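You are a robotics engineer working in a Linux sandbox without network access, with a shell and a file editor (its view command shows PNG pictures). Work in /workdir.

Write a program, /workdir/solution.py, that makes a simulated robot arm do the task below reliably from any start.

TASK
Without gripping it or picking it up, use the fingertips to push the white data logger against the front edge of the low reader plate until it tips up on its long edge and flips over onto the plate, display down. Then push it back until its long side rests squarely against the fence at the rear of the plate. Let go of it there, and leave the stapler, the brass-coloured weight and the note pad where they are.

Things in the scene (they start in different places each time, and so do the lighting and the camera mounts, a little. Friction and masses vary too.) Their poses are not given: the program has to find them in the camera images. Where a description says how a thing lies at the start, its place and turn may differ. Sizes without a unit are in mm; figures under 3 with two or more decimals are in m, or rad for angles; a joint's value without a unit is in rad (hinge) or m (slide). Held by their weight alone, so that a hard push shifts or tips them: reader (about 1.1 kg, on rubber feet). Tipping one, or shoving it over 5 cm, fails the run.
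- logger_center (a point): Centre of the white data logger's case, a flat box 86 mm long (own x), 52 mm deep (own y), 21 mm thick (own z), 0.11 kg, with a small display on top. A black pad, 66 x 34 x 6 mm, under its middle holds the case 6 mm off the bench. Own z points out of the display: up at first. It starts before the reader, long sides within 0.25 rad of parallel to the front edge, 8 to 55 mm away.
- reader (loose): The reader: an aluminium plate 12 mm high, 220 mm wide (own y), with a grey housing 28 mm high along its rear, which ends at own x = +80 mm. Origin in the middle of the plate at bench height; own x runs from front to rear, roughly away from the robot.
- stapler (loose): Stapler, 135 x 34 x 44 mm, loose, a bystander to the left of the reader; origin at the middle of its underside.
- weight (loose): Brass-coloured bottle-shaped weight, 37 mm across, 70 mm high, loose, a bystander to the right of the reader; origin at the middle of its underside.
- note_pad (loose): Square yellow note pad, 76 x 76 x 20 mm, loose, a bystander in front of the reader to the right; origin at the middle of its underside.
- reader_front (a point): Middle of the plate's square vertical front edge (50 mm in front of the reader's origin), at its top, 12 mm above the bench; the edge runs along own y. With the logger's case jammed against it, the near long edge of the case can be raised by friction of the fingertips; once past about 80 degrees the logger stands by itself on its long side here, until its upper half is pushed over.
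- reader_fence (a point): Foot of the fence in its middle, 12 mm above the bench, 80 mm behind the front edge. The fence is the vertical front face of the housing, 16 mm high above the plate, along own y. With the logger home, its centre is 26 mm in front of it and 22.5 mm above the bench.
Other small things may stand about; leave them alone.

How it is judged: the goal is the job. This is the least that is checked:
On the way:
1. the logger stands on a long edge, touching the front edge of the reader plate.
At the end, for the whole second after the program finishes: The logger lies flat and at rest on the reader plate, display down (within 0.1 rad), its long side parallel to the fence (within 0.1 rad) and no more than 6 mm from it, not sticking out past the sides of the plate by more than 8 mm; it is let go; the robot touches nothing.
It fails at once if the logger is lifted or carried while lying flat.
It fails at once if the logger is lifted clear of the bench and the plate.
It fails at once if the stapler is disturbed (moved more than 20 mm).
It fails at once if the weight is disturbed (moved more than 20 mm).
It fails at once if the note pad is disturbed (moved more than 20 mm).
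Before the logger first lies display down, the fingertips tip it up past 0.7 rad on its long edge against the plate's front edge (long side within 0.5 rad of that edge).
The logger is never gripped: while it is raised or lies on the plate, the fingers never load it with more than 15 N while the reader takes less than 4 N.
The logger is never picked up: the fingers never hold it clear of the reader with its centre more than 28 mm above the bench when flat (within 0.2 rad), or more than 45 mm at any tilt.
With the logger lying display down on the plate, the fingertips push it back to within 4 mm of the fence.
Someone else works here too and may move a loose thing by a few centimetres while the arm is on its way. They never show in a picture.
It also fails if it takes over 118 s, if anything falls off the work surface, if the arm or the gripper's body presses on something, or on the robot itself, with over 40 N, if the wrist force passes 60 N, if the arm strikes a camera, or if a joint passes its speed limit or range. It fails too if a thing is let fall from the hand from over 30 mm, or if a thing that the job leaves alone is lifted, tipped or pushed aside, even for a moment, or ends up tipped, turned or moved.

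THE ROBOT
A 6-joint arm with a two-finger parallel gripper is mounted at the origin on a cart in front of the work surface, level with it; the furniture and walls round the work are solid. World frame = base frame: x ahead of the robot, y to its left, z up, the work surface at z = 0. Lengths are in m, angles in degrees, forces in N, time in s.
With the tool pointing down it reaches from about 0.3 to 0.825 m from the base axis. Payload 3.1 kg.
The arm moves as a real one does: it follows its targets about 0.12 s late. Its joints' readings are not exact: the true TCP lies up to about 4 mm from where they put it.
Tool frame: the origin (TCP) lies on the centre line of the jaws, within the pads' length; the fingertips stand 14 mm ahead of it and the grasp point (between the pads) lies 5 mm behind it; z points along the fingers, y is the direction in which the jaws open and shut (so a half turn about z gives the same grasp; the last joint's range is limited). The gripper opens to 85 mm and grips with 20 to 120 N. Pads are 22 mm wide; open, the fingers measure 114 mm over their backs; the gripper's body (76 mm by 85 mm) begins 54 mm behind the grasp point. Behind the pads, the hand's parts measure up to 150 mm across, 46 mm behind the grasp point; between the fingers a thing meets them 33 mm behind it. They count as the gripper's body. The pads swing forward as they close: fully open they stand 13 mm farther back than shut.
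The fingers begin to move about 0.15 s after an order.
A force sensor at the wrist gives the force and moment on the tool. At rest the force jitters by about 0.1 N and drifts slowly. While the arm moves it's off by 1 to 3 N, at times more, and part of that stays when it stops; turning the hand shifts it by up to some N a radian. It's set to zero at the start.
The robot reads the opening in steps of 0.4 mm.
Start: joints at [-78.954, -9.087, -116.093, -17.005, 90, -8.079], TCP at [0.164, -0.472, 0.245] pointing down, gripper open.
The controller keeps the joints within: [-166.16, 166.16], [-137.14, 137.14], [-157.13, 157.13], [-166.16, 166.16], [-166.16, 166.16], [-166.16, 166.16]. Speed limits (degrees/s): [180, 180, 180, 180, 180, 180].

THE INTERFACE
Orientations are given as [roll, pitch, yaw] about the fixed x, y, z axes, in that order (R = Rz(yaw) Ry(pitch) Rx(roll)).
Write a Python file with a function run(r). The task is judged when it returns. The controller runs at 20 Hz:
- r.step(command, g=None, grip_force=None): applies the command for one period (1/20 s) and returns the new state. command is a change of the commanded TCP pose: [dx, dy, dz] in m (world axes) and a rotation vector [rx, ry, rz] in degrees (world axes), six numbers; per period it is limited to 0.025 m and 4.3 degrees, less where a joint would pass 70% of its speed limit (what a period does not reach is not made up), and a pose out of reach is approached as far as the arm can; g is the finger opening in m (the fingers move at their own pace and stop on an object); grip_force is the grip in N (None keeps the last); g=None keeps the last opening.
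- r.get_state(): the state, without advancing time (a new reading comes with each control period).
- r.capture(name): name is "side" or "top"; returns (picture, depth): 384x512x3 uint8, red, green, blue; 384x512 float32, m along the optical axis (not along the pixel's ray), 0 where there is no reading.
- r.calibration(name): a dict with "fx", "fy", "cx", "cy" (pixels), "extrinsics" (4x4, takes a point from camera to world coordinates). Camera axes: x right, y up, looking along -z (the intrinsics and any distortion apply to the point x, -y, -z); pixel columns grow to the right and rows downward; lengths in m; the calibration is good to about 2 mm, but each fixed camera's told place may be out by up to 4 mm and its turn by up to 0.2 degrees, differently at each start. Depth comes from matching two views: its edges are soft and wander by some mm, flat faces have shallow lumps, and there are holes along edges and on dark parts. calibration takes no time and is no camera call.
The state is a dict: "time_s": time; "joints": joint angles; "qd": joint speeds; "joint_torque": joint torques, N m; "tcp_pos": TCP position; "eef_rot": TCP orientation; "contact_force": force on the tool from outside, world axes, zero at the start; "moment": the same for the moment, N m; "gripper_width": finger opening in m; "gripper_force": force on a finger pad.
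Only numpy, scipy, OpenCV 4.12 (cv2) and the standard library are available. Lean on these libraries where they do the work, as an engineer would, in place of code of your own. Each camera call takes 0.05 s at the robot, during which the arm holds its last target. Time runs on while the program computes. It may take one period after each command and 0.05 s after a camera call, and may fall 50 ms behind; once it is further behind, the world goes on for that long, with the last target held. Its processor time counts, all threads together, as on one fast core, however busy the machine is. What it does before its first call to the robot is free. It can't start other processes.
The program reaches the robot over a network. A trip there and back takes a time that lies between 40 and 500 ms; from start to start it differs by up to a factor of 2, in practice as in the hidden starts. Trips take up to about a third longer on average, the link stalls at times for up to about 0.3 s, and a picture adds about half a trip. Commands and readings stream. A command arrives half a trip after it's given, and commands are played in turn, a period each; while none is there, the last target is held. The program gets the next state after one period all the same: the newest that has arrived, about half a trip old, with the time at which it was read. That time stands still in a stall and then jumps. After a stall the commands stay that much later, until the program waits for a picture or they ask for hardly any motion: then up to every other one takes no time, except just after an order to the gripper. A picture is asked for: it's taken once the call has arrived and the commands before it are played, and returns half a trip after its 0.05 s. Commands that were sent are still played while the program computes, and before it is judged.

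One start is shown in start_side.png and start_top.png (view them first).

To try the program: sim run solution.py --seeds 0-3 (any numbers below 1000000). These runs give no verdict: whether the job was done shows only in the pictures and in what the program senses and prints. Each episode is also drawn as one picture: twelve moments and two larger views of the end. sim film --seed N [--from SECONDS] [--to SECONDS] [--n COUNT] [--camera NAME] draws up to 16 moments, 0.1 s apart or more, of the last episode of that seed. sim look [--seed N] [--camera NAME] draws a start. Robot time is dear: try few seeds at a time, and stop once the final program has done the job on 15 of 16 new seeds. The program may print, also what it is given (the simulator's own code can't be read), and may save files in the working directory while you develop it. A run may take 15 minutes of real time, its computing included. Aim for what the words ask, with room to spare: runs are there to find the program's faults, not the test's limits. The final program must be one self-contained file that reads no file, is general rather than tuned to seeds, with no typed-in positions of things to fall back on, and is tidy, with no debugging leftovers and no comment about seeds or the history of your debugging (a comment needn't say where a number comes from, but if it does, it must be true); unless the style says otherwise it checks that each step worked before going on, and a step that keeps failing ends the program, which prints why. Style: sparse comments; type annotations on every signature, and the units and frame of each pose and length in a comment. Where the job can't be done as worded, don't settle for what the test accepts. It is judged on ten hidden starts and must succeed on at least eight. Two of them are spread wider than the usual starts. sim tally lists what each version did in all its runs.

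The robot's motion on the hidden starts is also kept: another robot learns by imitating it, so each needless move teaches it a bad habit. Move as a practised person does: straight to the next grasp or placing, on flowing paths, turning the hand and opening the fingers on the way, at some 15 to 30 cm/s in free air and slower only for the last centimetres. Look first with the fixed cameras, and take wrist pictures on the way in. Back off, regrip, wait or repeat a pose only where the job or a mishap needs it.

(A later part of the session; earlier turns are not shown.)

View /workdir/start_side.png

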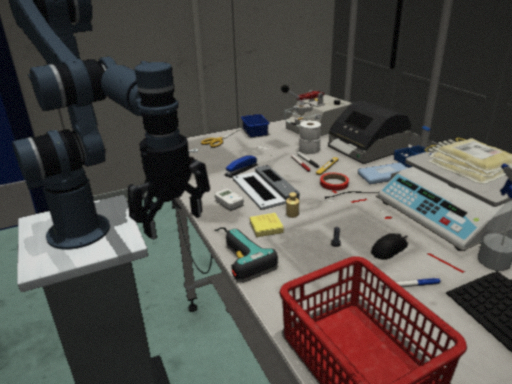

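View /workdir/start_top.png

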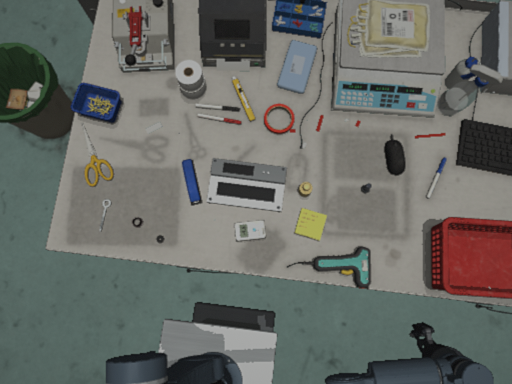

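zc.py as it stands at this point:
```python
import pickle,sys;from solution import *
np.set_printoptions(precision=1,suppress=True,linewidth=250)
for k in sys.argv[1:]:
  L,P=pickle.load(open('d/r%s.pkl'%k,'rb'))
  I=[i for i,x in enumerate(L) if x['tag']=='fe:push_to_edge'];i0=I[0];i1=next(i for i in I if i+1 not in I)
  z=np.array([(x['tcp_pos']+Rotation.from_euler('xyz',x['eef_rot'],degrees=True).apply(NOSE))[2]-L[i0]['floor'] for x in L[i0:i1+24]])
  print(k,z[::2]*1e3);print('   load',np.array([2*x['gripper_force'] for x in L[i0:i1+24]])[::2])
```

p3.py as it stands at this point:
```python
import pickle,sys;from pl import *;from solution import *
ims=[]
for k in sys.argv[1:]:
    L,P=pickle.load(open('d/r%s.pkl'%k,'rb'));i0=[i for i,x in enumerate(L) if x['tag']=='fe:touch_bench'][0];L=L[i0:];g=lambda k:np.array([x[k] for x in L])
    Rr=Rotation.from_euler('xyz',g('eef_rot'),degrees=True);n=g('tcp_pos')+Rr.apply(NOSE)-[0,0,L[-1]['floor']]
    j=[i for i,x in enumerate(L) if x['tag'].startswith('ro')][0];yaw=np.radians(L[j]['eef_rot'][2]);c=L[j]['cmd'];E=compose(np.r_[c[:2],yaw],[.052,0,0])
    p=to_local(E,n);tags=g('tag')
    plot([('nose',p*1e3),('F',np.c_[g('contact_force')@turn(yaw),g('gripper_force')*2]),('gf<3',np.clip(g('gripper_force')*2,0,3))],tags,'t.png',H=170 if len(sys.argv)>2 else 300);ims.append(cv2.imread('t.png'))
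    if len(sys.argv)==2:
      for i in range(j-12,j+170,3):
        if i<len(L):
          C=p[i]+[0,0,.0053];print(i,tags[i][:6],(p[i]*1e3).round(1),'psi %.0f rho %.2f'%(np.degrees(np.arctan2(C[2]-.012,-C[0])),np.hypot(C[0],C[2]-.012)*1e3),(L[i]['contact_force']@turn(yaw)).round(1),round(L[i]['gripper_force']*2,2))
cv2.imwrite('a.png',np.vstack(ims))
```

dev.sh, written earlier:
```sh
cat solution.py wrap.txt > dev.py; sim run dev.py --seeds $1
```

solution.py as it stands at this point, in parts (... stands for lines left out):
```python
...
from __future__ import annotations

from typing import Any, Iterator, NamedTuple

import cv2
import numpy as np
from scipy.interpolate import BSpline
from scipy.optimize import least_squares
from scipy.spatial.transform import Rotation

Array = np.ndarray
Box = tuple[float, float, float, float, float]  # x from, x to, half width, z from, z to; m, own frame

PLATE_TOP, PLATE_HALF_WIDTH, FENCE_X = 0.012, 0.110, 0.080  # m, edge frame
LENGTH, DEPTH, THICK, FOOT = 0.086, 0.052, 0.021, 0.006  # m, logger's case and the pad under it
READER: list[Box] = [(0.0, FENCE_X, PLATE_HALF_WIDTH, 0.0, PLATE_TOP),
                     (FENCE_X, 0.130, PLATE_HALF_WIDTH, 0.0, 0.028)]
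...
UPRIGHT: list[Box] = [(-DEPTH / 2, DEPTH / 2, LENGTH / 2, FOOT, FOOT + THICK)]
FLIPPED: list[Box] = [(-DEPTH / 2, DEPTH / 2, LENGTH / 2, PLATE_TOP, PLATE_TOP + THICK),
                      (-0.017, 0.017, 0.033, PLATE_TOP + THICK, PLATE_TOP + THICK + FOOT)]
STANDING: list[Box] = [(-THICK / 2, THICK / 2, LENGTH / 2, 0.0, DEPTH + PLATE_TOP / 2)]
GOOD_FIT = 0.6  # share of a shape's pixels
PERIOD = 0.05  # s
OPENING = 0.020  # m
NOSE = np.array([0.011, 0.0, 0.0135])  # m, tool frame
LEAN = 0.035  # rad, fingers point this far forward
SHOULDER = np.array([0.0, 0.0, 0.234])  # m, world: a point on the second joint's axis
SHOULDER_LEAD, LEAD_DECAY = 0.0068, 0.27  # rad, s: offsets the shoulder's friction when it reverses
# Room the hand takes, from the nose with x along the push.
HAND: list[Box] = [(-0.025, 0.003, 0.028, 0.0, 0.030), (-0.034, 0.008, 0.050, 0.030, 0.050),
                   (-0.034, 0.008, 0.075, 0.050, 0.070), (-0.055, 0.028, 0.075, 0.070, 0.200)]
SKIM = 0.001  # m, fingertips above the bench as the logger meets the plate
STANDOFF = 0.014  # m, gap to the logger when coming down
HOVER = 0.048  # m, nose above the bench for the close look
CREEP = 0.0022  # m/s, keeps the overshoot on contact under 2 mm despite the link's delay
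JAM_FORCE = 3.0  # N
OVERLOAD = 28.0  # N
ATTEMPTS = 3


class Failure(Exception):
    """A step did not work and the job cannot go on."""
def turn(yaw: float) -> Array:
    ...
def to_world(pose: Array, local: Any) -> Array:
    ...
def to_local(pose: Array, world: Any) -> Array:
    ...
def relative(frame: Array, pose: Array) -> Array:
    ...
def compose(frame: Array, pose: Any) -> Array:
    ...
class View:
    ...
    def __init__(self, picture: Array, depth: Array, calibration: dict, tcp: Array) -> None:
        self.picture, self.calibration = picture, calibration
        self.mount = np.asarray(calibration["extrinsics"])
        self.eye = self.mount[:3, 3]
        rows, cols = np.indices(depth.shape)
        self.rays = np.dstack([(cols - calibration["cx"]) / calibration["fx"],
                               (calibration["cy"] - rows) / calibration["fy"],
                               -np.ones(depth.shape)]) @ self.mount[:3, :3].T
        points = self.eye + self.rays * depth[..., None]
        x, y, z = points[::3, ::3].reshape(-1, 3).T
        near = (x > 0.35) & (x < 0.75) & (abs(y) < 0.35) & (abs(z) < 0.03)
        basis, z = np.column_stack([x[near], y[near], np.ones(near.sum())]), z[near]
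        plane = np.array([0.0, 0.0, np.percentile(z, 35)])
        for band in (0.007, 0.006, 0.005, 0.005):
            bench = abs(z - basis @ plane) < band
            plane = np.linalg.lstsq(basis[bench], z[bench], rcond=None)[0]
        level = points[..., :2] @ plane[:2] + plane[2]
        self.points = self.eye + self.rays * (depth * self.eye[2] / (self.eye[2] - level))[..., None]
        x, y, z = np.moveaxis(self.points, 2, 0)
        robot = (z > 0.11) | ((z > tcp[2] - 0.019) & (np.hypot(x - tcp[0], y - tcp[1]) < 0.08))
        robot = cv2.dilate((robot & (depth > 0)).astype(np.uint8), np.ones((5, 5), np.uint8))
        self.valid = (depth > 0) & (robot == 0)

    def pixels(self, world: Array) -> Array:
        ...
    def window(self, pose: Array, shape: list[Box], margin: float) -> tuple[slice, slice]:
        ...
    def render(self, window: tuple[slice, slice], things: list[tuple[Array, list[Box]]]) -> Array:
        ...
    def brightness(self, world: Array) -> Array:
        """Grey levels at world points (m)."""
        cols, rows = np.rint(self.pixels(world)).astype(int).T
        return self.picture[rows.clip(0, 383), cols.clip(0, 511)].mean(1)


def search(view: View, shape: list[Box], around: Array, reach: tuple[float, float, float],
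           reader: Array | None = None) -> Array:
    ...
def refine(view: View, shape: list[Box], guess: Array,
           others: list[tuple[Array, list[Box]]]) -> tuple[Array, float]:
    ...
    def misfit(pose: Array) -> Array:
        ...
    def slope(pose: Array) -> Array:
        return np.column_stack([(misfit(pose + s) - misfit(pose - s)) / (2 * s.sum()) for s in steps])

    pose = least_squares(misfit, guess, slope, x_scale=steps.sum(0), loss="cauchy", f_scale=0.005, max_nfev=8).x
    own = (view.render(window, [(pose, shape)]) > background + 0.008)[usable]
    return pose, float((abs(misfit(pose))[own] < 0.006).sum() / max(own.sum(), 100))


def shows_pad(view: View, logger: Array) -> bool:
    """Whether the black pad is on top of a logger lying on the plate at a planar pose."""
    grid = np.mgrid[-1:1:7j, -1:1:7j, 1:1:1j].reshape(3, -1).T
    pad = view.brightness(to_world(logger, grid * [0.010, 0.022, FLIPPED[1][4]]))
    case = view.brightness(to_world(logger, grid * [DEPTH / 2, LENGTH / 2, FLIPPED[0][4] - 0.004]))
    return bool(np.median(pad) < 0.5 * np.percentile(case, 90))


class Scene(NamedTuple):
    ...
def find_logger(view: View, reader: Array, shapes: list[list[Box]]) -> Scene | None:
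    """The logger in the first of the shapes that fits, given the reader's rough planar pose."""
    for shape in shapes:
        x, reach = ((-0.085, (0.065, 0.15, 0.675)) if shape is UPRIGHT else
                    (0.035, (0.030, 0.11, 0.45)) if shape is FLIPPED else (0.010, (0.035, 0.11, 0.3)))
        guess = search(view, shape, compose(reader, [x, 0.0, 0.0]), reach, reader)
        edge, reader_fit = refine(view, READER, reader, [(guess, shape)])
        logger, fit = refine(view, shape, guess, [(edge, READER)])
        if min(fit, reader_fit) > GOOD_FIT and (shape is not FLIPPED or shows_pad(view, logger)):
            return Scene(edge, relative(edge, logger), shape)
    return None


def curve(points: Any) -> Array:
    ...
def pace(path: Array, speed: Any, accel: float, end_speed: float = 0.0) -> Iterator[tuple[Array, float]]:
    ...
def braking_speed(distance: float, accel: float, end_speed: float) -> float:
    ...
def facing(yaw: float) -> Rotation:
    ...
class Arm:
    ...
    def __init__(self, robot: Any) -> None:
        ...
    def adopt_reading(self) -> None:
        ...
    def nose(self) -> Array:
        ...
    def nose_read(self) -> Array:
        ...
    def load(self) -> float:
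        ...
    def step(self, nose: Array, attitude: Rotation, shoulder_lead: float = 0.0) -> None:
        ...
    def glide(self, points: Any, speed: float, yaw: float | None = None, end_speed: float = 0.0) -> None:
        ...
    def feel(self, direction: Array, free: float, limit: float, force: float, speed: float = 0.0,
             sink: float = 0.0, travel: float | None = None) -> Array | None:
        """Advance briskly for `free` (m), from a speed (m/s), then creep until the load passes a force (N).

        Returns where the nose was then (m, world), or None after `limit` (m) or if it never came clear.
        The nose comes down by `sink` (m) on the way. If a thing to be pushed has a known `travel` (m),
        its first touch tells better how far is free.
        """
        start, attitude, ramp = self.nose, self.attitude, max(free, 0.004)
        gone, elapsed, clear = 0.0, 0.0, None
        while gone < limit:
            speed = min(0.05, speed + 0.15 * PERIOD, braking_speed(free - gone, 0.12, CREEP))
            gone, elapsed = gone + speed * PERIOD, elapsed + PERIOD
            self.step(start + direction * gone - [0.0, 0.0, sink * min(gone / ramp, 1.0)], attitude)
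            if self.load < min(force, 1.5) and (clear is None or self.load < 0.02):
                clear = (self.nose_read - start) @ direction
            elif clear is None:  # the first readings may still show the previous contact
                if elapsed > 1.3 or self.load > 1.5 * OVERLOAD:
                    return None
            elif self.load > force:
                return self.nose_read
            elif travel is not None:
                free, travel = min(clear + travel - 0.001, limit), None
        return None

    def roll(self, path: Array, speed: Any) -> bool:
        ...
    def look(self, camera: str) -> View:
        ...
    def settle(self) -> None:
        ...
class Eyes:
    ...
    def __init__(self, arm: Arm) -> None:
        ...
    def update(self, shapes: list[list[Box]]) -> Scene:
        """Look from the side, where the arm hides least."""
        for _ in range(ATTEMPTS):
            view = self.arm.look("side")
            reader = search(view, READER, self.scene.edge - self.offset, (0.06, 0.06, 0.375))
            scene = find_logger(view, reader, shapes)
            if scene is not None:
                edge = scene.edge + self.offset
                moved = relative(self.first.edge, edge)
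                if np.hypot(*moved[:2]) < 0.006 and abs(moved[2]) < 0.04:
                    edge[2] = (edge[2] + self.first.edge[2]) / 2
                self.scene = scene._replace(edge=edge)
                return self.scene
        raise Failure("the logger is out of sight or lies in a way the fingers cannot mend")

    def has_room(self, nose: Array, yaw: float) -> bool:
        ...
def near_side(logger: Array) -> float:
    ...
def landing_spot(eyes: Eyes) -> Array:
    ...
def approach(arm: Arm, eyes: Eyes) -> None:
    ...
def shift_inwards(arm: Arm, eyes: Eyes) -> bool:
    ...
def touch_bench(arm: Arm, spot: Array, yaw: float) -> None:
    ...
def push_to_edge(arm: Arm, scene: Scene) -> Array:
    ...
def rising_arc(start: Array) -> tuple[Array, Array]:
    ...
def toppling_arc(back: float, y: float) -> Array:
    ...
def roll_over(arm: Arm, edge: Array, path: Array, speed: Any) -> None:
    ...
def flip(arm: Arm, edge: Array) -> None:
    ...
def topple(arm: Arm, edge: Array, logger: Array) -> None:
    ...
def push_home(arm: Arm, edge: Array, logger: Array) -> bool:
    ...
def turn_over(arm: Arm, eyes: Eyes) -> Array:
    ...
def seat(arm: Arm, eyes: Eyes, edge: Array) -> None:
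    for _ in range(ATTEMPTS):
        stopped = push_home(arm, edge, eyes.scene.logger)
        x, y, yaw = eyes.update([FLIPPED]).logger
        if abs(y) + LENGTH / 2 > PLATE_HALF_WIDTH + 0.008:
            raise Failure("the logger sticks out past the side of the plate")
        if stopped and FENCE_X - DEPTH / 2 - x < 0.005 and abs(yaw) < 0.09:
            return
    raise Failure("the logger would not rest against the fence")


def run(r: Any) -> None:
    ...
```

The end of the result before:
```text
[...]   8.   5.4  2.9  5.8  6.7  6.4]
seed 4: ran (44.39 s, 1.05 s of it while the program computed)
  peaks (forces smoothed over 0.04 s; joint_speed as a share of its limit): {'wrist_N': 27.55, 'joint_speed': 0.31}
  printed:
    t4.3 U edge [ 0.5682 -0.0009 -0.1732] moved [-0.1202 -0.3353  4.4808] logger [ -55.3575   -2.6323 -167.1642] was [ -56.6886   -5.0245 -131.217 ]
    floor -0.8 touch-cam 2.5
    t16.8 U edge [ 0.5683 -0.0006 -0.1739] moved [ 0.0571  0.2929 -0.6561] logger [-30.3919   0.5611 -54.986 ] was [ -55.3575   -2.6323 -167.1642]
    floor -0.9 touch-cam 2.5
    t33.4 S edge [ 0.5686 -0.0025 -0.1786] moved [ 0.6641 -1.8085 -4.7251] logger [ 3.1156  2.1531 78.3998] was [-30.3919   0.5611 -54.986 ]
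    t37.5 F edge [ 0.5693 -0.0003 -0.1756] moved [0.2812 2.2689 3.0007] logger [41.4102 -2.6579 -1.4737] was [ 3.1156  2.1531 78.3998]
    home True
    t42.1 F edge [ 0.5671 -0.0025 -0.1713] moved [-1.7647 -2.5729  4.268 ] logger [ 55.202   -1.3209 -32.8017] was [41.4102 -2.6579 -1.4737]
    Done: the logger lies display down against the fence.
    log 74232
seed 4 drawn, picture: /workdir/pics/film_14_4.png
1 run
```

```bash
cd /workdir; python3 - <<'E'
s=open('solution.py').read()
s=s.replace('''            if self.load < min(force, 1.5) and (clear is None or self.load < 0.02):
                clear = (self.nose_read - start) @ direction
''','''            read = (self.nose_read - start) @ direction
            if self.load < 0.02 or (clear is None and self.load < force and read > 0.003):
                clear = read
''').replace("elapsed > 1.3","elapsed > 1.6")
open('solution.py','w').write(s)
from solution import *
a=np.array([.167,-.479,.227]);x,y=.45,.1
p=curve([a,(a+[x,y,.2])/2,[x,y,.17],[x,y,.11],[x,y,HOVER]])
for q in p[60::8]:print(round(np.hypot(q[0]-x,q[1]-y),3),round(q[2],3))
E
sh dev.sh 100-107 | grep -v drawn; python3 zc.py $(ls -t d | head -2 | tr -dc '0-9\n')
```

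```text
0.079 0.165
0.051 0.154
0.03 0.143
0.016 0.13
0.008 0.115
0.003 0.099
0.001 0.079
0.0 0.057
seed 100: ran (44.99 s, 0.78 s of it while the program computed)
  peaks (forces smoothed over 0.04 s; joint_speed as a share of its limit): {'wrist_N': 33.18, 'joint_speed': 0.35}
  printed:
    t4.2 U edge [ 0.5414 -0.0263 -0.1892] moved [-0.0617 -0.1796 -3.5297] logger [-48.5895   9.8333 103.8032] was [-48.5191  11.201  243.9645]
    floor -0.7 touch-cam -2.1
    t20.2 U edge [ 0.5418 -0.0272 -0.1886] moved [ 0.5554 -0.8027  0.673 ] logger [-27.5493  11.2779 -27.4734] was [-48.5895   9.8333 103.8032]
    floor -0.8 touch-cam 0.7
    t37.1 F edge [ 0.5415 -0.0277 -0.1922] moved [-0.2098 -0.5167 -3.6458] logger [40.2496 12.3512 63.4576] was [-27.5493  11.2779 -27.4734]
    home True
    t42.2 F edge [ 0.5415 -0.0277 -0.1918] moved [ 0.0352 -0.0013  0.4531] logger [55.7626 13.5723 62.2508] was [40.2496 12.3512 63.4576]
    Done: the logger lies display down against the fence.
    log 40402
seed 101: ran (25.03 s, 0.59 s of it while the program computed)
  peaks (forces smoothed over 0.04 s; joint_speed as a share of its limit): {'wrist_N': 13.22, 'joint_speed': 0.31}
  printed:
    t4.2 U edge [0.5895 0.0589 0.0522] moved [-1.0853 -5.603   0.7073] logger [-63.8837  43.0472 -99.252 ] was [-63.5748  42.0831 -74.7762]
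    floor -0.9 touch-cam -0.5
    t18.6 F edge [0.5902 0.0572 0.0606] moved [ 0.697  -1.7864  8.4   ] logger [42.4993 44.3462 43.0448] was [-63.8837  43.0472 -99.252 ]
    home True
    t22.9 F edge [0.5882 0.0573 0.0822] moved [-2.0533  0.2674 21.6581] logger [59.0223 43.8287 54.7678] was [42.4993 44.3462 43.0448]
    Done: the logger lies display down against the fence.
    log 53104
seed 102: ran (25.91 s, 0.55 s of it while the program computed)
  peaks (forces smoothed over 0.04 s; joint_speed as a share of its limit): {'wrist_N': 16.56, 'joint_speed': 0.34}
  printed:
    t3.9 U edge [ 0.5566  0.0068 -0.0809] moved [ 0.2826  0.1837 -9.238 ] logger [-53.4689   5.1953  17.4362] was [-57.0401   3.4345  24.8376]
    floor -0.7 touch-cam -2.4
    t19.0 F edge [ 0.5557  0.006  -0.0787] moved [-0.7791 -0.8266  2.2219] logger [41.6725  3.0473 -6.196 ] was [-53.4689   5.1953  17.4362]
    home True
    t23.6 F edge [ 0.5552  0.0062 -0.0818] moved [-0.5922  0.1403 -3.0771] logger [54.4098  5.5255  1.5437] was [41.6725  3.0473 -6.196 ]
    Done: the logger lies display down against the fence.
    log 77230
seed 103: ran (26.25 s, 0.7 s of it while the program computed)
  peaks (forces smoothed over 0.04 s; joint_speed as a share of its limit): {'wrist_N': 15.73, 'joint_speed': 0.32}
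  printed:
    t3.5 U edge [ 0.5318 -0.1548  0.1421] moved [1.0494 0.4016 2.7533] logger [-52.8284 -24.7361  47.8431] was [-52.6694 -28.383   94.1056]
    floor -0.9 touch-cam -1.6
    t18.8 F edge [ 0.5308 -0.1554  0.1445] moved [-1.1588 -0.4416  2.4396] logger [ 40.3493 -25.6013 -86.952 ] was [-52.8284 -24.7361  47.8431]
    home True
    t23.9 F edge [ 0.5312 -0.155   0.1483] moved [0.475  0.3665 3.7655] logger [ 53.6785 -27.4119  29.1277] was [ 40.3493 -25.6013 -86.952 ]
    Done: the logger lies display down against the fence.
    log 58358
seed 104: ran (24.41 s, 0.48 s of it while the program computed)
  peaks (forces smoothed over 0.04 s; joint_speed as a share of its limit): {'wrist_N': 16.16, 'joint_speed': 0.33}
  printed:
    t3.8 U edge [ 0.5658 -0.0365 -0.1518] moved [ 0.5642 -3.6475 -2.3326] logger [-62.4476  29.4839 -31.5497] was [-60.921   24.8008 -63.1398]
    floor -0.8 touch-cam 2.8
    t18.0 F edge [ 0.5652 -0.0326 -0.1542] moved [-1.2258  3.7448 -2.3727] logger [ 42.6254  25.7504 -24.3577] was [-62.4476  29.4839 -31.5497]
    home True
    t22.2 F edge [ 0.5659 -0.0351 -0.1584] moved [ 1.0537 -2.3362 -4.2298] logger [ 53.1104  30.2302 -14.5856] was [ 42.6254  25.7504 -24.3577]
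    Done: the logger lies display down against the fence.
    log 47606
seed 105: ran (25.64 s, 0.92 s of it while the program computed)
  peaks (forces smoothed over 0.04 s; joint_speed as a share of its limit): {'wrist_N': 22.35, 'joint_speed': 0.4}
  printed:
    t4.5 U edge [0.4993 0.1594 0.0233] moved [ 1.5024 -0.2244 49.9608] logger [-63.5283 -14.6396 -20.1063] was [-60.0568 -22.3415  90.0064]
    floor -0.5 touch-cam -4.5
    t17.7 F edge [ 0.498   0.1595 -0.0073] moved [ -1.2988   0.0886 -30.6518] logger [ 41.3977 -15.1274  -1.0485] was [-63.5283 -14.6396 -20.1063]
    home True
    t21.9 F edge [ 0.4976  0.1629 -0.0228] moved [ -0.4226   3.3867 -15.452 ] logger [ 54.9596 -17.5564  70.2448] was [ 41.3977 -15.1274  -1.0485]
    Done: the logger lies display down against the fence.
    log 57631
seed 106: ran (25.27 s, 0.74 s of it while the program computed)
  peaks (forces smoothed over 0.04 s; joint_speed as a share of its limit): {'wrist_N': 14.23, 'joint_speed': 0.37}
  printed:
    t3.9 U edge [ 0.5102 -0.0257 -0.0168] moved [-1.3575  1.0646 -5.4135] logger [ -47.5833  -27.5101 -201.5778] was [ -48.168   -22.6638 -163.0659]
    floor -0.5 touch-cam 2.8
    t18.9 F edge [ 0.5095 -0.0275 -0.0103] moved [-0.6689 -1.8095  6.5239] logger [ 41.9799 -24.1448  85.4779] was [ -47.5833  -27.5101 -201.5778]
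    home True
    t23.2 F edge [ 0.5097 -0.024  -0.0159] moved [ 0.1372  3.4264 -5.6297] logger [ 55.5389 -26.4984  65.3858] was [ 41.9799 -24.1448  85.4779]
    Done: the logger lies display down against the fence.
    log 38524
seed 107: ran (25.64 s, 0.68 s of it while the program computed)
  peaks (forces smoothed over 0.04 s; joint_speed as a share of its limit): {'wrist_N': 22.55, 'joint_speed': 0.31}
  printed:
    t3.6 U edge [ 0.5687 -0.0845  0.0994] moved [0.622  1.2489 5.2167] logger [-60.0839 -26.2431 280.6239] was [-59.8087 -28.8899 270.159 ]
    floor -0.9 touch-cam 0.9
    t18.6 F edge [ 0.5701 -0.0869  0.1052] moved [ 1.1913 -2.5622  5.769 ] logger [ 39.8562 -30.2886 -11.484 ] was [-60.0839 -26.2431 280.6239]
    home True
    t23.4 F edge [ 0.5703 -0.0863  0.0909] moved [  0.2544   0.6274 -14.3268] logger [ 53.0239 -28.7696  14.9029] was [ 39.8562 -30.2886 -11.484 ]
    Done: the logger lies display down against the fence.
    log 48959
8 run
48959 [-0.2 -0.2 -0.2  0.   0.8  1.1  2.4  4.9  4.5  3.5  2.5  1.8  1.4  1.1  0.8  0.8  0.6  0.6  0.6  0.6  0.6  0.6  0.6  0.6  0.6  0.6  0.6  0.6  0.6  0.6  0.6  0.6  0.6  0.6  0.5  0.5  0.5  0.4  0.3  0.1  0.1  0.1 -0.1  0.1  2.1  3.8  4.8  6.7]
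   load [13.8 11.7 10.6  0.1  0.   0.   0.   0.   0.   1.6  1.   0.9  1.   1.   1.4  1.4  1.4  1.1  1.1  1.2  1.2  1.2  1.1  1.1  1.1  1.1  1.   1.   1.   1.   1.   0.9  0.9  0.9  1.9  2.6  4.7  7.4  7.7  9.4 10.9 11.9  6.9  1.   4.1  6.5  6.7  6.3]
57631 [-0.2 -0.3 -0.   0.7  1.8  2.1  2.9  4.3  4.3  3.4  2.7  2.3  1.8  1.5  1.3  1.2  0.9  0.9  0.9  0.7  0.7  0.6  0.5  0.5  0.4  0.4  0.4  1.8  3.   4.5  5. ]
   load [10.4 17.8  2.3  0.   0.   0.   0.   0.   0.   1.5  1.5  1.5  1.3  1.4  1.4  1.4  1.5  1.5  1.5  4.   5.8  6.3  7.   7.3  8.   8.   8.   2.5  4.   6.3  6. ]
```

```bash
cd /workdir; python3 p3.py 40402; python3 zc.py 40402; cp a.png c.png; python3 - <<'E'
import pickle;from solution import *
rows=[]
for k in(40402,53104,57631,38524):
    L,P=pickle.load(open('d/r%d.pkl'%k,'rb'));r=[]
    for n,a,c,t,i in [P[0],P[2],P[3],P[-1]]:
        v=View(*a,c,t);e=P[2][3]+[.08,0,0];e[2]=0.01;u,w=v.pixels(e[None])[0].astype(int)
        r.append(cv2.resize(a[0][w-40:w+40,u-55:u+55,::-1],None,fx=4,fy=4,interpolation=cv2.INTER_CUBIC))
    rows.append(np.hstack(r))
cv2.imwrite('b.png',np.vstack(rows))
E
```

View /workdir/c.png

View /workdir/b.png

```text
128 fe:pus [-54.9  -0.8   0.9] psi -6 rho 55.19 [-1.   0.7 -0.1] 1.08
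131 fe:pus [-54.6  -0.7   0.8] psi -6 rho 54.87 [-2.   0.9  0.4] 1.88
134 fe:pus [-54.3  -0.6   0.8] psi -6 rho 54.66 [-2.6  1.2  0.8] 2.36
137 fe:pus [-54.1  -0.6   0.8] psi -6 rho 54.39 [-3.   1.4  1.4] 2.84
140 ro:rol [-53.6  -0.5   0.8] psi -6 rho 53.94 [-3.4  2.1  1.3] 3.13
143 ro:rol [-53.4  -0.4   0.8] psi -6 rho 53.75 [-3.4  2.2  0.9] 3.17
146 ro:rol [-53.3  -0.4   0.8] psi -6 rho 53.59 [-3.5  2.4  1.1] 3.14
149 ro:rol [-52.6  -0.6   0.9] psi -6 rho 52.92 [-1.7  2.3 -0.1] 1.8
152 ro:rol [-52.2  -0.8   0.9] psi -6 rho 52.50 [-2.4  2.2  0.4] 2.57
155 ro:rol [-52.   -1.1   1. ] psi -6 rho 52.35 [-0.7  0.9 -0.6] 1.21
158 ro:rol [-51.8  -1.3   2.9] psi -4 rho 51.91 [-0.2 -0.1 -0.6] 0.59
161 ro:rol [-51.5  -1.3   5.4] psi -1 rho 51.50 [-0.4  0.1 -0.6] 0.58
164 ro:rol [-51.4  -1.3   7.8] psi 1 rho 51.39 [-0.5 -0.3 -0.3] 0.56
167 ro:rol [-51.4  -1.3   9.4] psi 3 rho 51.46 [-0.2  0.1 -0.5] 0.53
170 ro:rol [-51.4  -1.3  11.4] psi 5 rho 51.66 [-0.1  0.5 -0.3] 0.36
173 ro:rol [-51.6  -1.3  13.4] psi 7 rho 52.04 [-0.   0.6  0.3] 0.0
176 ro:rol [-51.4  -1.2  15.5] psi 10 rho 52.11 [-0.6  0.1 -0. ] 0.44
179 ro:rol [-51.   -1.1  17.5] psi 12 rho 52.16 [-0.5 -0.1 -0.6] 0.52
182 ro:rol [-50.5  -1.   19.5] psi 14 rho 52.08 [-0.2  0.4 -0.2] 0.52
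185 ro:rol [-49.8  -1.   22. ] psi 17 rho 52.10 [-0.1  0.5 -0.4] 0.5
188 ro:rol [-49.1  -1.   24.4] psi 20 rho 52.19 [-0.6  0.2 -0.4] 0.7
191 ro:rol [-48.3  -0.9  26.7] psi 22 rho 52.25 [-0.6  0.  -0.5] 0.69
194 ro:rol [-47.7  -0.9  28.2] psi 24 rho 52.30 [-0.5  0.2 -0.1] 0.69
197 ro:rol [-46.3  -0.9  31.3] psi 28 rho 52.40 [-0.9 -0.1 -0.1] 0.66
200 ro:rol [-44.7  -0.8  34. ] psi 31 rho 52.35 [-0.1  0.3  0.2] 0.0
203 ro:rol [-43.6  -0.8  36. ] psi 34 rho 52.53 [0.5 0.1 0.3] 0.0
206 ro:rol [-42.3  -0.8  38. ] psi 36 rho 52.64 [0.2 0.5 0.2] 0.0
209 ro:rol [-41.1  -0.7  39.7] psi 39 rho 52.72 [ 0.   0.3 -0.1] 0.0
212 ro:rol [-40.   -0.7  41.1] psi 41 rho 52.76 [ 0.1  0.2 -0.2] 0.0
215 ro:rol [-37.6  -0.6  43.7] psi 45 rho 52.73 [0.4 0.7 0.5] 0.0
218 ro:rol [-35.5  -0.6  45.6] psi 48 rho 52.69 [-0.   0.3  0.1] 0.0
221 ro:rol [-33.7  -0.5  47.2] psi 50 rho 52.66 [ 0.4  0.5 -0.3] 0.0
224 ro:rol [-31.4  -0.4  48.9] psi 53 rho 52.60 [ 0.  -0.1  0.1] 0.0
227 ro:rol [-27.4  -0.5  51.8] psi 59 rho 52.75 [-0.1  0.6  0. ] 0.0
230 ro:rol [-24.2  -0.8  53.1] psi 62 rho 52.32 [0.1 0.5 1. ] 0.0
233 ro:rol [-20.4  -0.9  54.3] psi 67 rho 51.80 [-0.1  0.3  0.2] 0.0
236 ro:rol [-16.7  -0.8  55.3] psi 71 rho 51.38 [-0.   1.1  0.4] 0.0
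239 ro:rol [-15.   -0.8  55.7] psi 73 rho 51.28 [0.4 0.5 0.1] 0.0
242 ro:rol [-12.8  -0.8  56.3] psi 76 rho 51.23 [ 0.1 -0.3 -0.2] 0.0
245 ro:rol [-10.6  -0.8  56.9] psi 78 rho 51.34 [-0.2 -0.1 -0.4] 0.0
248 ro:rol [-8.5 -0.8 57.4] psi 80 rho 51.40 [-0.1  0.2  0.4] 0.0
251 ro:rol [-6.1 -0.8 57.8] psi 83 rho 51.45 [-0.2  0.2  0. ] 0.0
254 ro:rol [-4.1 -0.8 58.6] psi 85 rho 52.08 [-0.2  0.1  0. ] 0.0
257 ro:rol [-2.1 -0.8 59.6] psi 88 rho 52.99 [-0.1  0.2  0.3] 0.0
260 ro:rol [-1.  -0.8 60.2] psi 89 rho 53.46 [ 0.2  0.8 -0.1] 0.0
263 ro:rol [ 0.4 -0.8 60.8] psi 90 rho 54.11 [0.1 0.2 0. ] 0.0
266 ro:rol [ 6.1 -0.8 62.9] psi 96 rho 56.55 [ 0.2  0.  -0.4] 0.0
269 gl:rol [ 8.2 -0.8 63.6] psi 98 rho 57.45 [-0.3  0.8 -0.6] 0.0
272 gl:rol [12.4 -0.9 64.6] psi 102 rho 59.18 [-0.2  0.1  0.6] 0.0
275 gl:rol [17.1 -0.9 65.4] psi 106 rho 61.15 [0.6 0.2 0.9] 0.0
278 gl:rol [24.5 -0.9 66. ] psi 112 rho 64.18 [-0.5  0.3  0.2] 0.0
281 gl:rol [25.6 -0.9 66. ] psi 113 rho 64.60 [ 0.3  0.4 -0.2] 0.0
284 gl:tou [-13.7  -1.   75.9] psi 79 rho 70.49 [ 0.2  0.4 -0.1] 0.0
287 gl:tou [-13.7  -0.9  75.9] psi 79 rho 70.52 [ 0.3  0.4 -0. ] 0.0
290 gl:tou [-13.7  -0.9  75.9] psi 79 rho 70.55 [ 0.2  0.4 -0.1] 0.0
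293 gl:tou [-14.3  -0.9  75.9] psi 78 rho 70.61 [0.2 0.4 0.4] 0.0
296 gl:tou [-19.9  -1.1  74.8] psi 74 rho 70.92 [0.3 0.4 0.3] 0.0
299 gl:tou [-29.1  -0.7  72.1] psi 66 rho 71.55 [1.  0.1 0.4] 0.0
302 gl:tou [-40.1  -0.4  66.3] psi 56 rho 71.84 [0.  0.4 0.7] 0.0
305 gl:tou [-51.7  -0.1  57.1] psi 44 rho 72.23 [0.4 0.6 1.1] 0.0
308 fe:tou [-59.6   0.1  43.1] psi 31 rho 69.88 [ 0.5 -0.7  0.6] 0.0
40402 [-0.2 -0.3 -0.3 -0.3 -0.3 -0.3  0.1  1.4  1.7  1.9  4.   3.   2.6  1.9  1.4  0.9  0.8  0.7  0.8  0.8  0.7  0.7  0.7  0.7  0.7  0.7  0.7  0.7  0.7  0.8  0.8  0.8  0.8  0.7  0.8  0.8  0.8  0.8  0.7  0.7  0.7  0.7  0.6  0.7  0.6  0.7  0.7  0.7  0.7
  0.8  0.8  0.8  1.3  2.7  4.4  6. ]
   load [11.3 15.5 21.2 25.3 25.3 23.5  0.   0.   0.   0.   0.   2.5  2.3  2.   1.9  1.9  1.9  2.1  2.1  2.   1.   1.   1.   1.   1.   0.9  0.9  0.9  0.9  0.8  0.8  0.8  0.8  0.8  0.8  0.8  0.8  0.8  1.1  1.7  2.1  2.4  2.7  2.8  3.1  3.2  3.2  3.1  2.6
  2.   2.6  2.   0.6  0.6  0.6  0.6]
```

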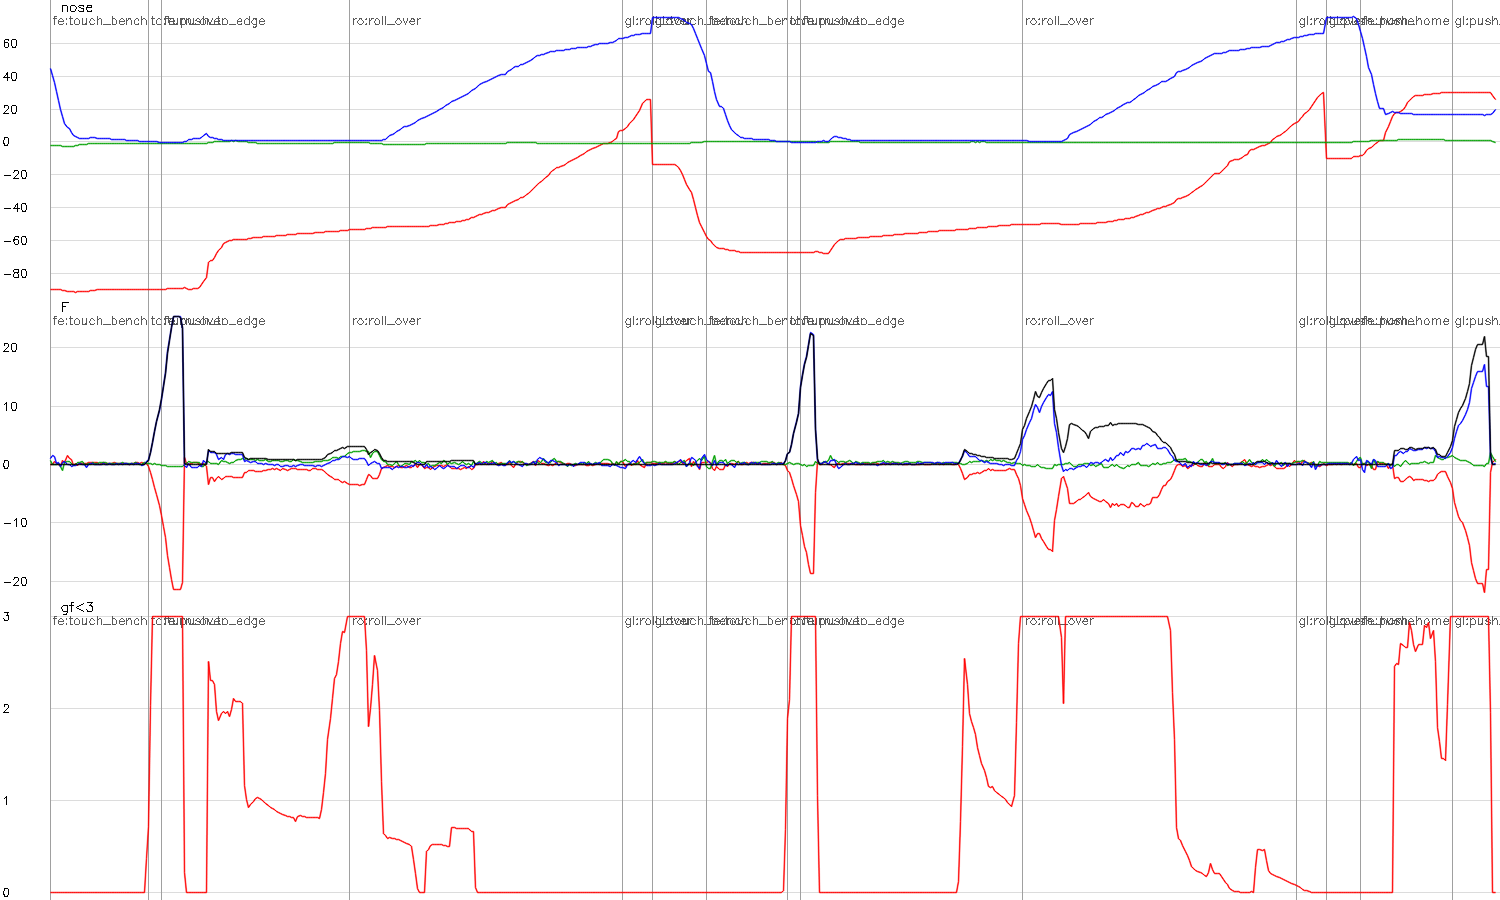

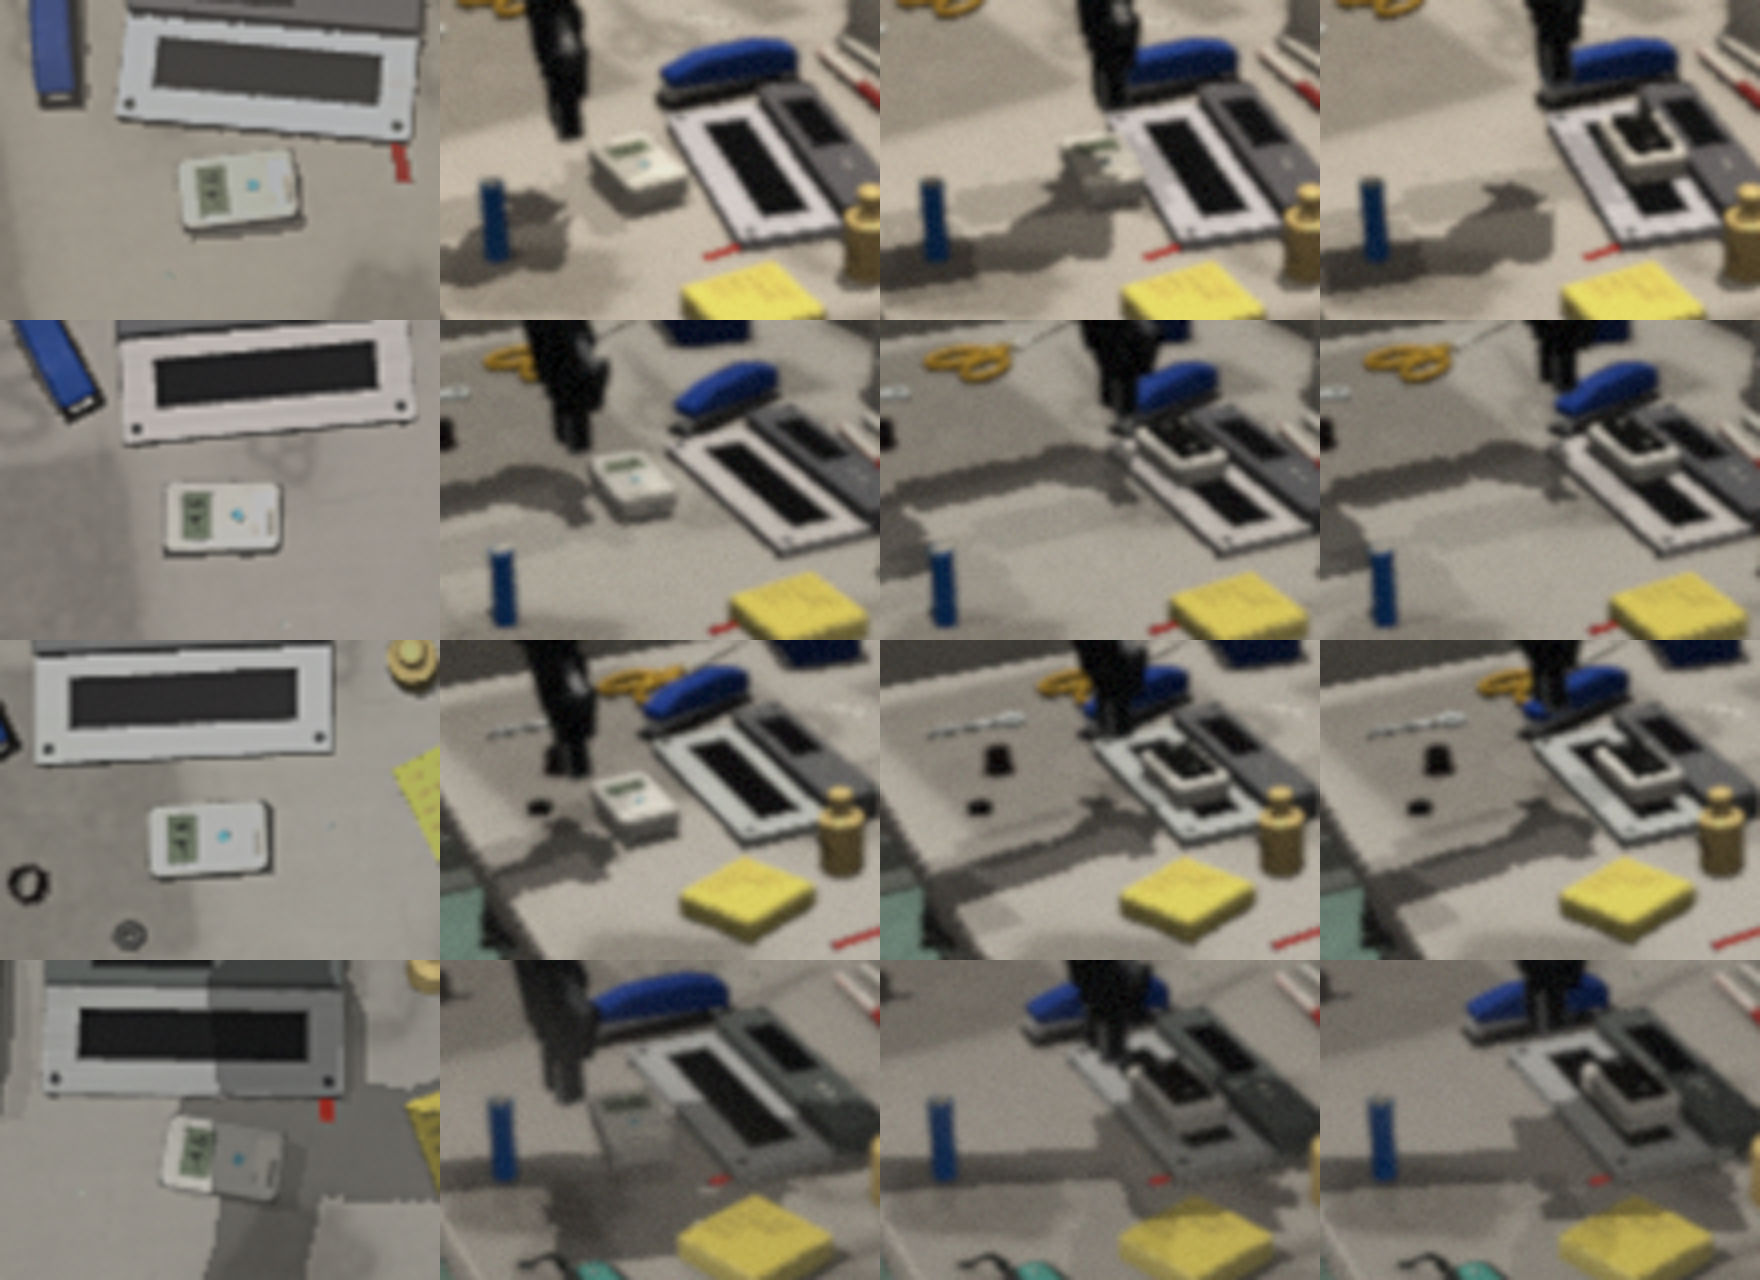

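```bash
cd /workdir; python3 - <<'E'
s=open('solution.py').read()
s=s.replace("JAM_FORCE = 3.0  # N","JAM_FORCE = 5.0  # N, more than sliding the logger takes and less than sliding the reader")
s=s.replace("self.attitude, max(free, 0.004)","self.attitude, np.clip(free, 0.004, 0.010)")
s=s.replace("            elif self.load > force:\n","""            # A stop well short of its place needs more proof; one long overdue may be giving way.
            elif self.load > force * np.interp(read - free, [-0.008, -0.003, 0.008, 0.014], [2.5, 1.0, 1.0, 0.5]):
""")
s=s.replace('''        cols, rows = np.rint(self.pixels(world)).astype(int).T
        return self.picture[rows.clip(0, 383), cols.clip(0, 511)].mean(1)
''','''        return map_coordinates(self.grey, self.pixels(world).T[::-1], order=1, mode="nearest")
''').replace("        self.picture, self.calibration = picture, calibration\n","        self.picture, self.calibration = picture, calibration\n        self.grey = cv2.cvtColor(picture, cv2.COLOR_RGB2GRAY).astype(np.float32)\n")
s=s.replace("from scipy.optimize","from scipy.ndimage import map_coordinates\nfrom scipy.optimize")
s=s.replace('''def shows_pad(''','''def true_up(view: View, edge: Array) -> Array:
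    """The reader's planar pose, turned so that the lengthwise lines on its bare plate come out sharpest."""
    x, y = np.meshgrid(np.arange(0.004, FENCE_X - 0.008, 0.0015), np.arange(-0.09, 0.091, 0.004), indexing="ij")
    grid = np.column_stack([x.ravel(), y.ravel(), np.full(x.size, PLATE_TOP)])
    poses = edge + np.arange(-0.08, 0.081, 0.004)[:, None] * [0.0, 0.0, 1.0]
    profiles = [view.brightness(to_world(pose, grid)).reshape(x.shape).mean(1) for pose in poses]
    return poses[(np.diff(profiles) ** 2).sum(1).argmax()]


def shows_pad(''')
s=s.replace("""            return Scene(edge, relative(edge, logger), shape)""","""            edge = true_up(view, edge) if shape is UPRIGHT else edge
            return Scene(edge, relative(edge, logger), shape)""")
s=s.replace('''                edge = scene.edge + self.offset
                moved = relative(self.first.edge, edge)
                if np.hypot(*moved[:2]) < 0.006 and abs(moved[2]) < 0.04:
                    edge[2] = (edge[2] + self.first.edge[2]) / 2
                self.scene = scene._replace(edge=edge)
''','''                unmoved = (abs(scene.logger - self.first.logger) < [0.005, 0.009, 0.2]).all()
                logger = self.first.logger if unmoved else scene.logger  # the view from above is the finer one
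                self.scene = Scene(scene.edge + self.offset, logger, scene.shape)
''')
s=s.replace("abs(yaw) < 0.09","abs(yaw) < 0.15")
open('solution.py','w').write(s)
E
cat > ty.py <<'E'
import pickle,glob;from solution import *
np.set_printoptions(precision=3,suppress=True,linewidth=200)
ims=[]
for f in sorted(glob.glob('d/r*')):
    L,P=pickle.load(open(f,'rb'));V=[View(*p[1],p[2],p[3]) for p in P[:3]]
    r=search(V[0],READER,np.array([.54,0,0]),(.16,.26,.6));S=[find_logger(V[0],r,[UPRIGHT])]
    S+=[find_logger(v,search(v,READER,r,(.06,.06,.375)),[UPRIGHT]) for v in V[1:]]
    fits=[[refine(v,READER,s.edge,[(compose(s.edge,s.logger),UPRIGHT)])[1],refine(v,UPRIGHT,compose(s.edge,s.logger),[(s.edge,READER)])[1]] for v,s in zip(V,S)]
    v=View(*P[-1][1],P[-1][2],P[-1][3]);s=find_logger(v,S[2].edge,[FLIPPED]);lg=compose(s.edge,s.logger)
    grid = np.mgrid[-1:1:7j, -1:1:7j, 1:1:1j].reshape(3, -1).T
    pad=np.median(v.brightness(to_world(lg,grid*[.01,.022,.039])))/np.percentile(v.brightness(to_world(lg,grid*[.026,.043,.029])),90)
    print(f,np.array([s.edge[2] for s in S]),np.array(fits).ravel(),round(refine(v,FLIPPED,lg,[(s.edge,READER)])[1],2),round(pad,2))
    ims.append(cv2.resize(np.clip(cv2.absdiff(P[1][1][0],P[-1][1][0]).astype(int)*2,0,255).astype(np.uint8)[120:270,170:370],None,fx=2,fy=2))
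cv2.imwrite('a.png',np.vstack([np.hstack(ims[i:i+4]) for i in(0,4,8)]))
E
python3 ty.py; sim tally
```

View /workdir/a.png

```text
d/r38524.pkl [-0.015 -0.015 -0.016] [0.927 0.94  0.967 0.958 0.978 0.941] 0.95 0.21
d/r40402.pkl [-0.182 -0.183 -0.182] [0.942 0.922 0.922 0.877 0.917 0.882] 1.0 0.23
d/r47606.pkl [-0.149 -0.153 -0.153] [0.939 0.896 0.894 0.994 0.895 0.966] 1.0 0.17
d/r48959.pkl [0.09  0.096 0.094] [0.922 0.884 0.956 0.921 0.963 0.987] 1.0 0.15
d/r53104.pkl [0.035 0.031 0.033] [0.913 0.866 0.963 0.912 0.954 0.968] 0.98 0.24
d/r56970.pkl [-0.163 -0.165 -0.165] [0.941 0.842 0.908 0.928 0.885 0.919] 0.97 0.17
d/r57631.pkl [-0.003 -0.003 -0.002] [0.932 0.939 0.92  0.985 0.917 0.982] 1.0 0.17
d/r58358.pkl [0.143 0.141 0.141] [0.934 0.937 0.947 0.978 0.932 0.976] 1.0 0.24
d/r70202.pkl [-0.192 -0.2   -0.2  ] [0.931 0.917 0.913 0.978 0.902 0.961] 1.0 0.19
d/r72452.pkl [0.176 0.176 0.177] [0.94  0.935 0.9   0.963 0.92  0.983] 0.99 0.2
d/r72454.pkl [0.026 0.031 0.034] [0.94  0.9   0.926 0.921 0.936 0.846] 1.0 0.22
d/r74232.pkl [-0.174 -0.168 -0.169] [0.922 0.924 0.916 0.903 0.92  0.962] 0.97 0.23
d/r77230.pkl [-0.08  -0.082 -0.08 ] [0.909 0.92  0.936 0.988 0.914 0.997] 0.96 0.32
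version 1, cap.py: 4 runs, on seeds 0-3; peak wrist force 0 N, highest fall 0 mm, largest shift of a thing to be left alone 0 mm
version 2, e1.py: 1 runs, on seeds 1; peak wrist force 13 N, highest fall 0 mm, largest shift of a thing to be left alone 0 mm
version 3, e2.py: 1 runs, on seeds 1; peak wrist force 19 N, highest fall 0 mm, largest shift of a thing to be left alone 0 mm
version 4, dev.py: 1 runs, on seeds 1; peak wrist force 24 N, highest fall 3 mm, largest shift of a thing to be left alone 0 mm
version 5, dev.py: 4 runs, on seeds 0-3; peak wrist force 27 N, highest fall 5 mm, largest shift of a thing to be left alone 0 mm
version 6, fa.py: 1 runs, on seeds 0; peak wrist force 21 N, highest fall 2 mm, largest shift of a thing to be left alone 0 mm
version 7, fb.py: 1 runs, on seeds 4; peak wrist force 60 N, highest fall 5 mm, largest shift of a thing to be left alone 0 mm
version 8, fb.py: 1 runs, on seeds 4; peak wrist force 28 N, highest fall 5 mm, largest shift of a thing to be left alone 0 mm
version 9, dev.py: 8 runs, on seeds 100-107; peak wrist force 33 N, highest fall 5 mm, largest shift of a thing to be left alone 0 mm
The program as it stands hasn't run.
```

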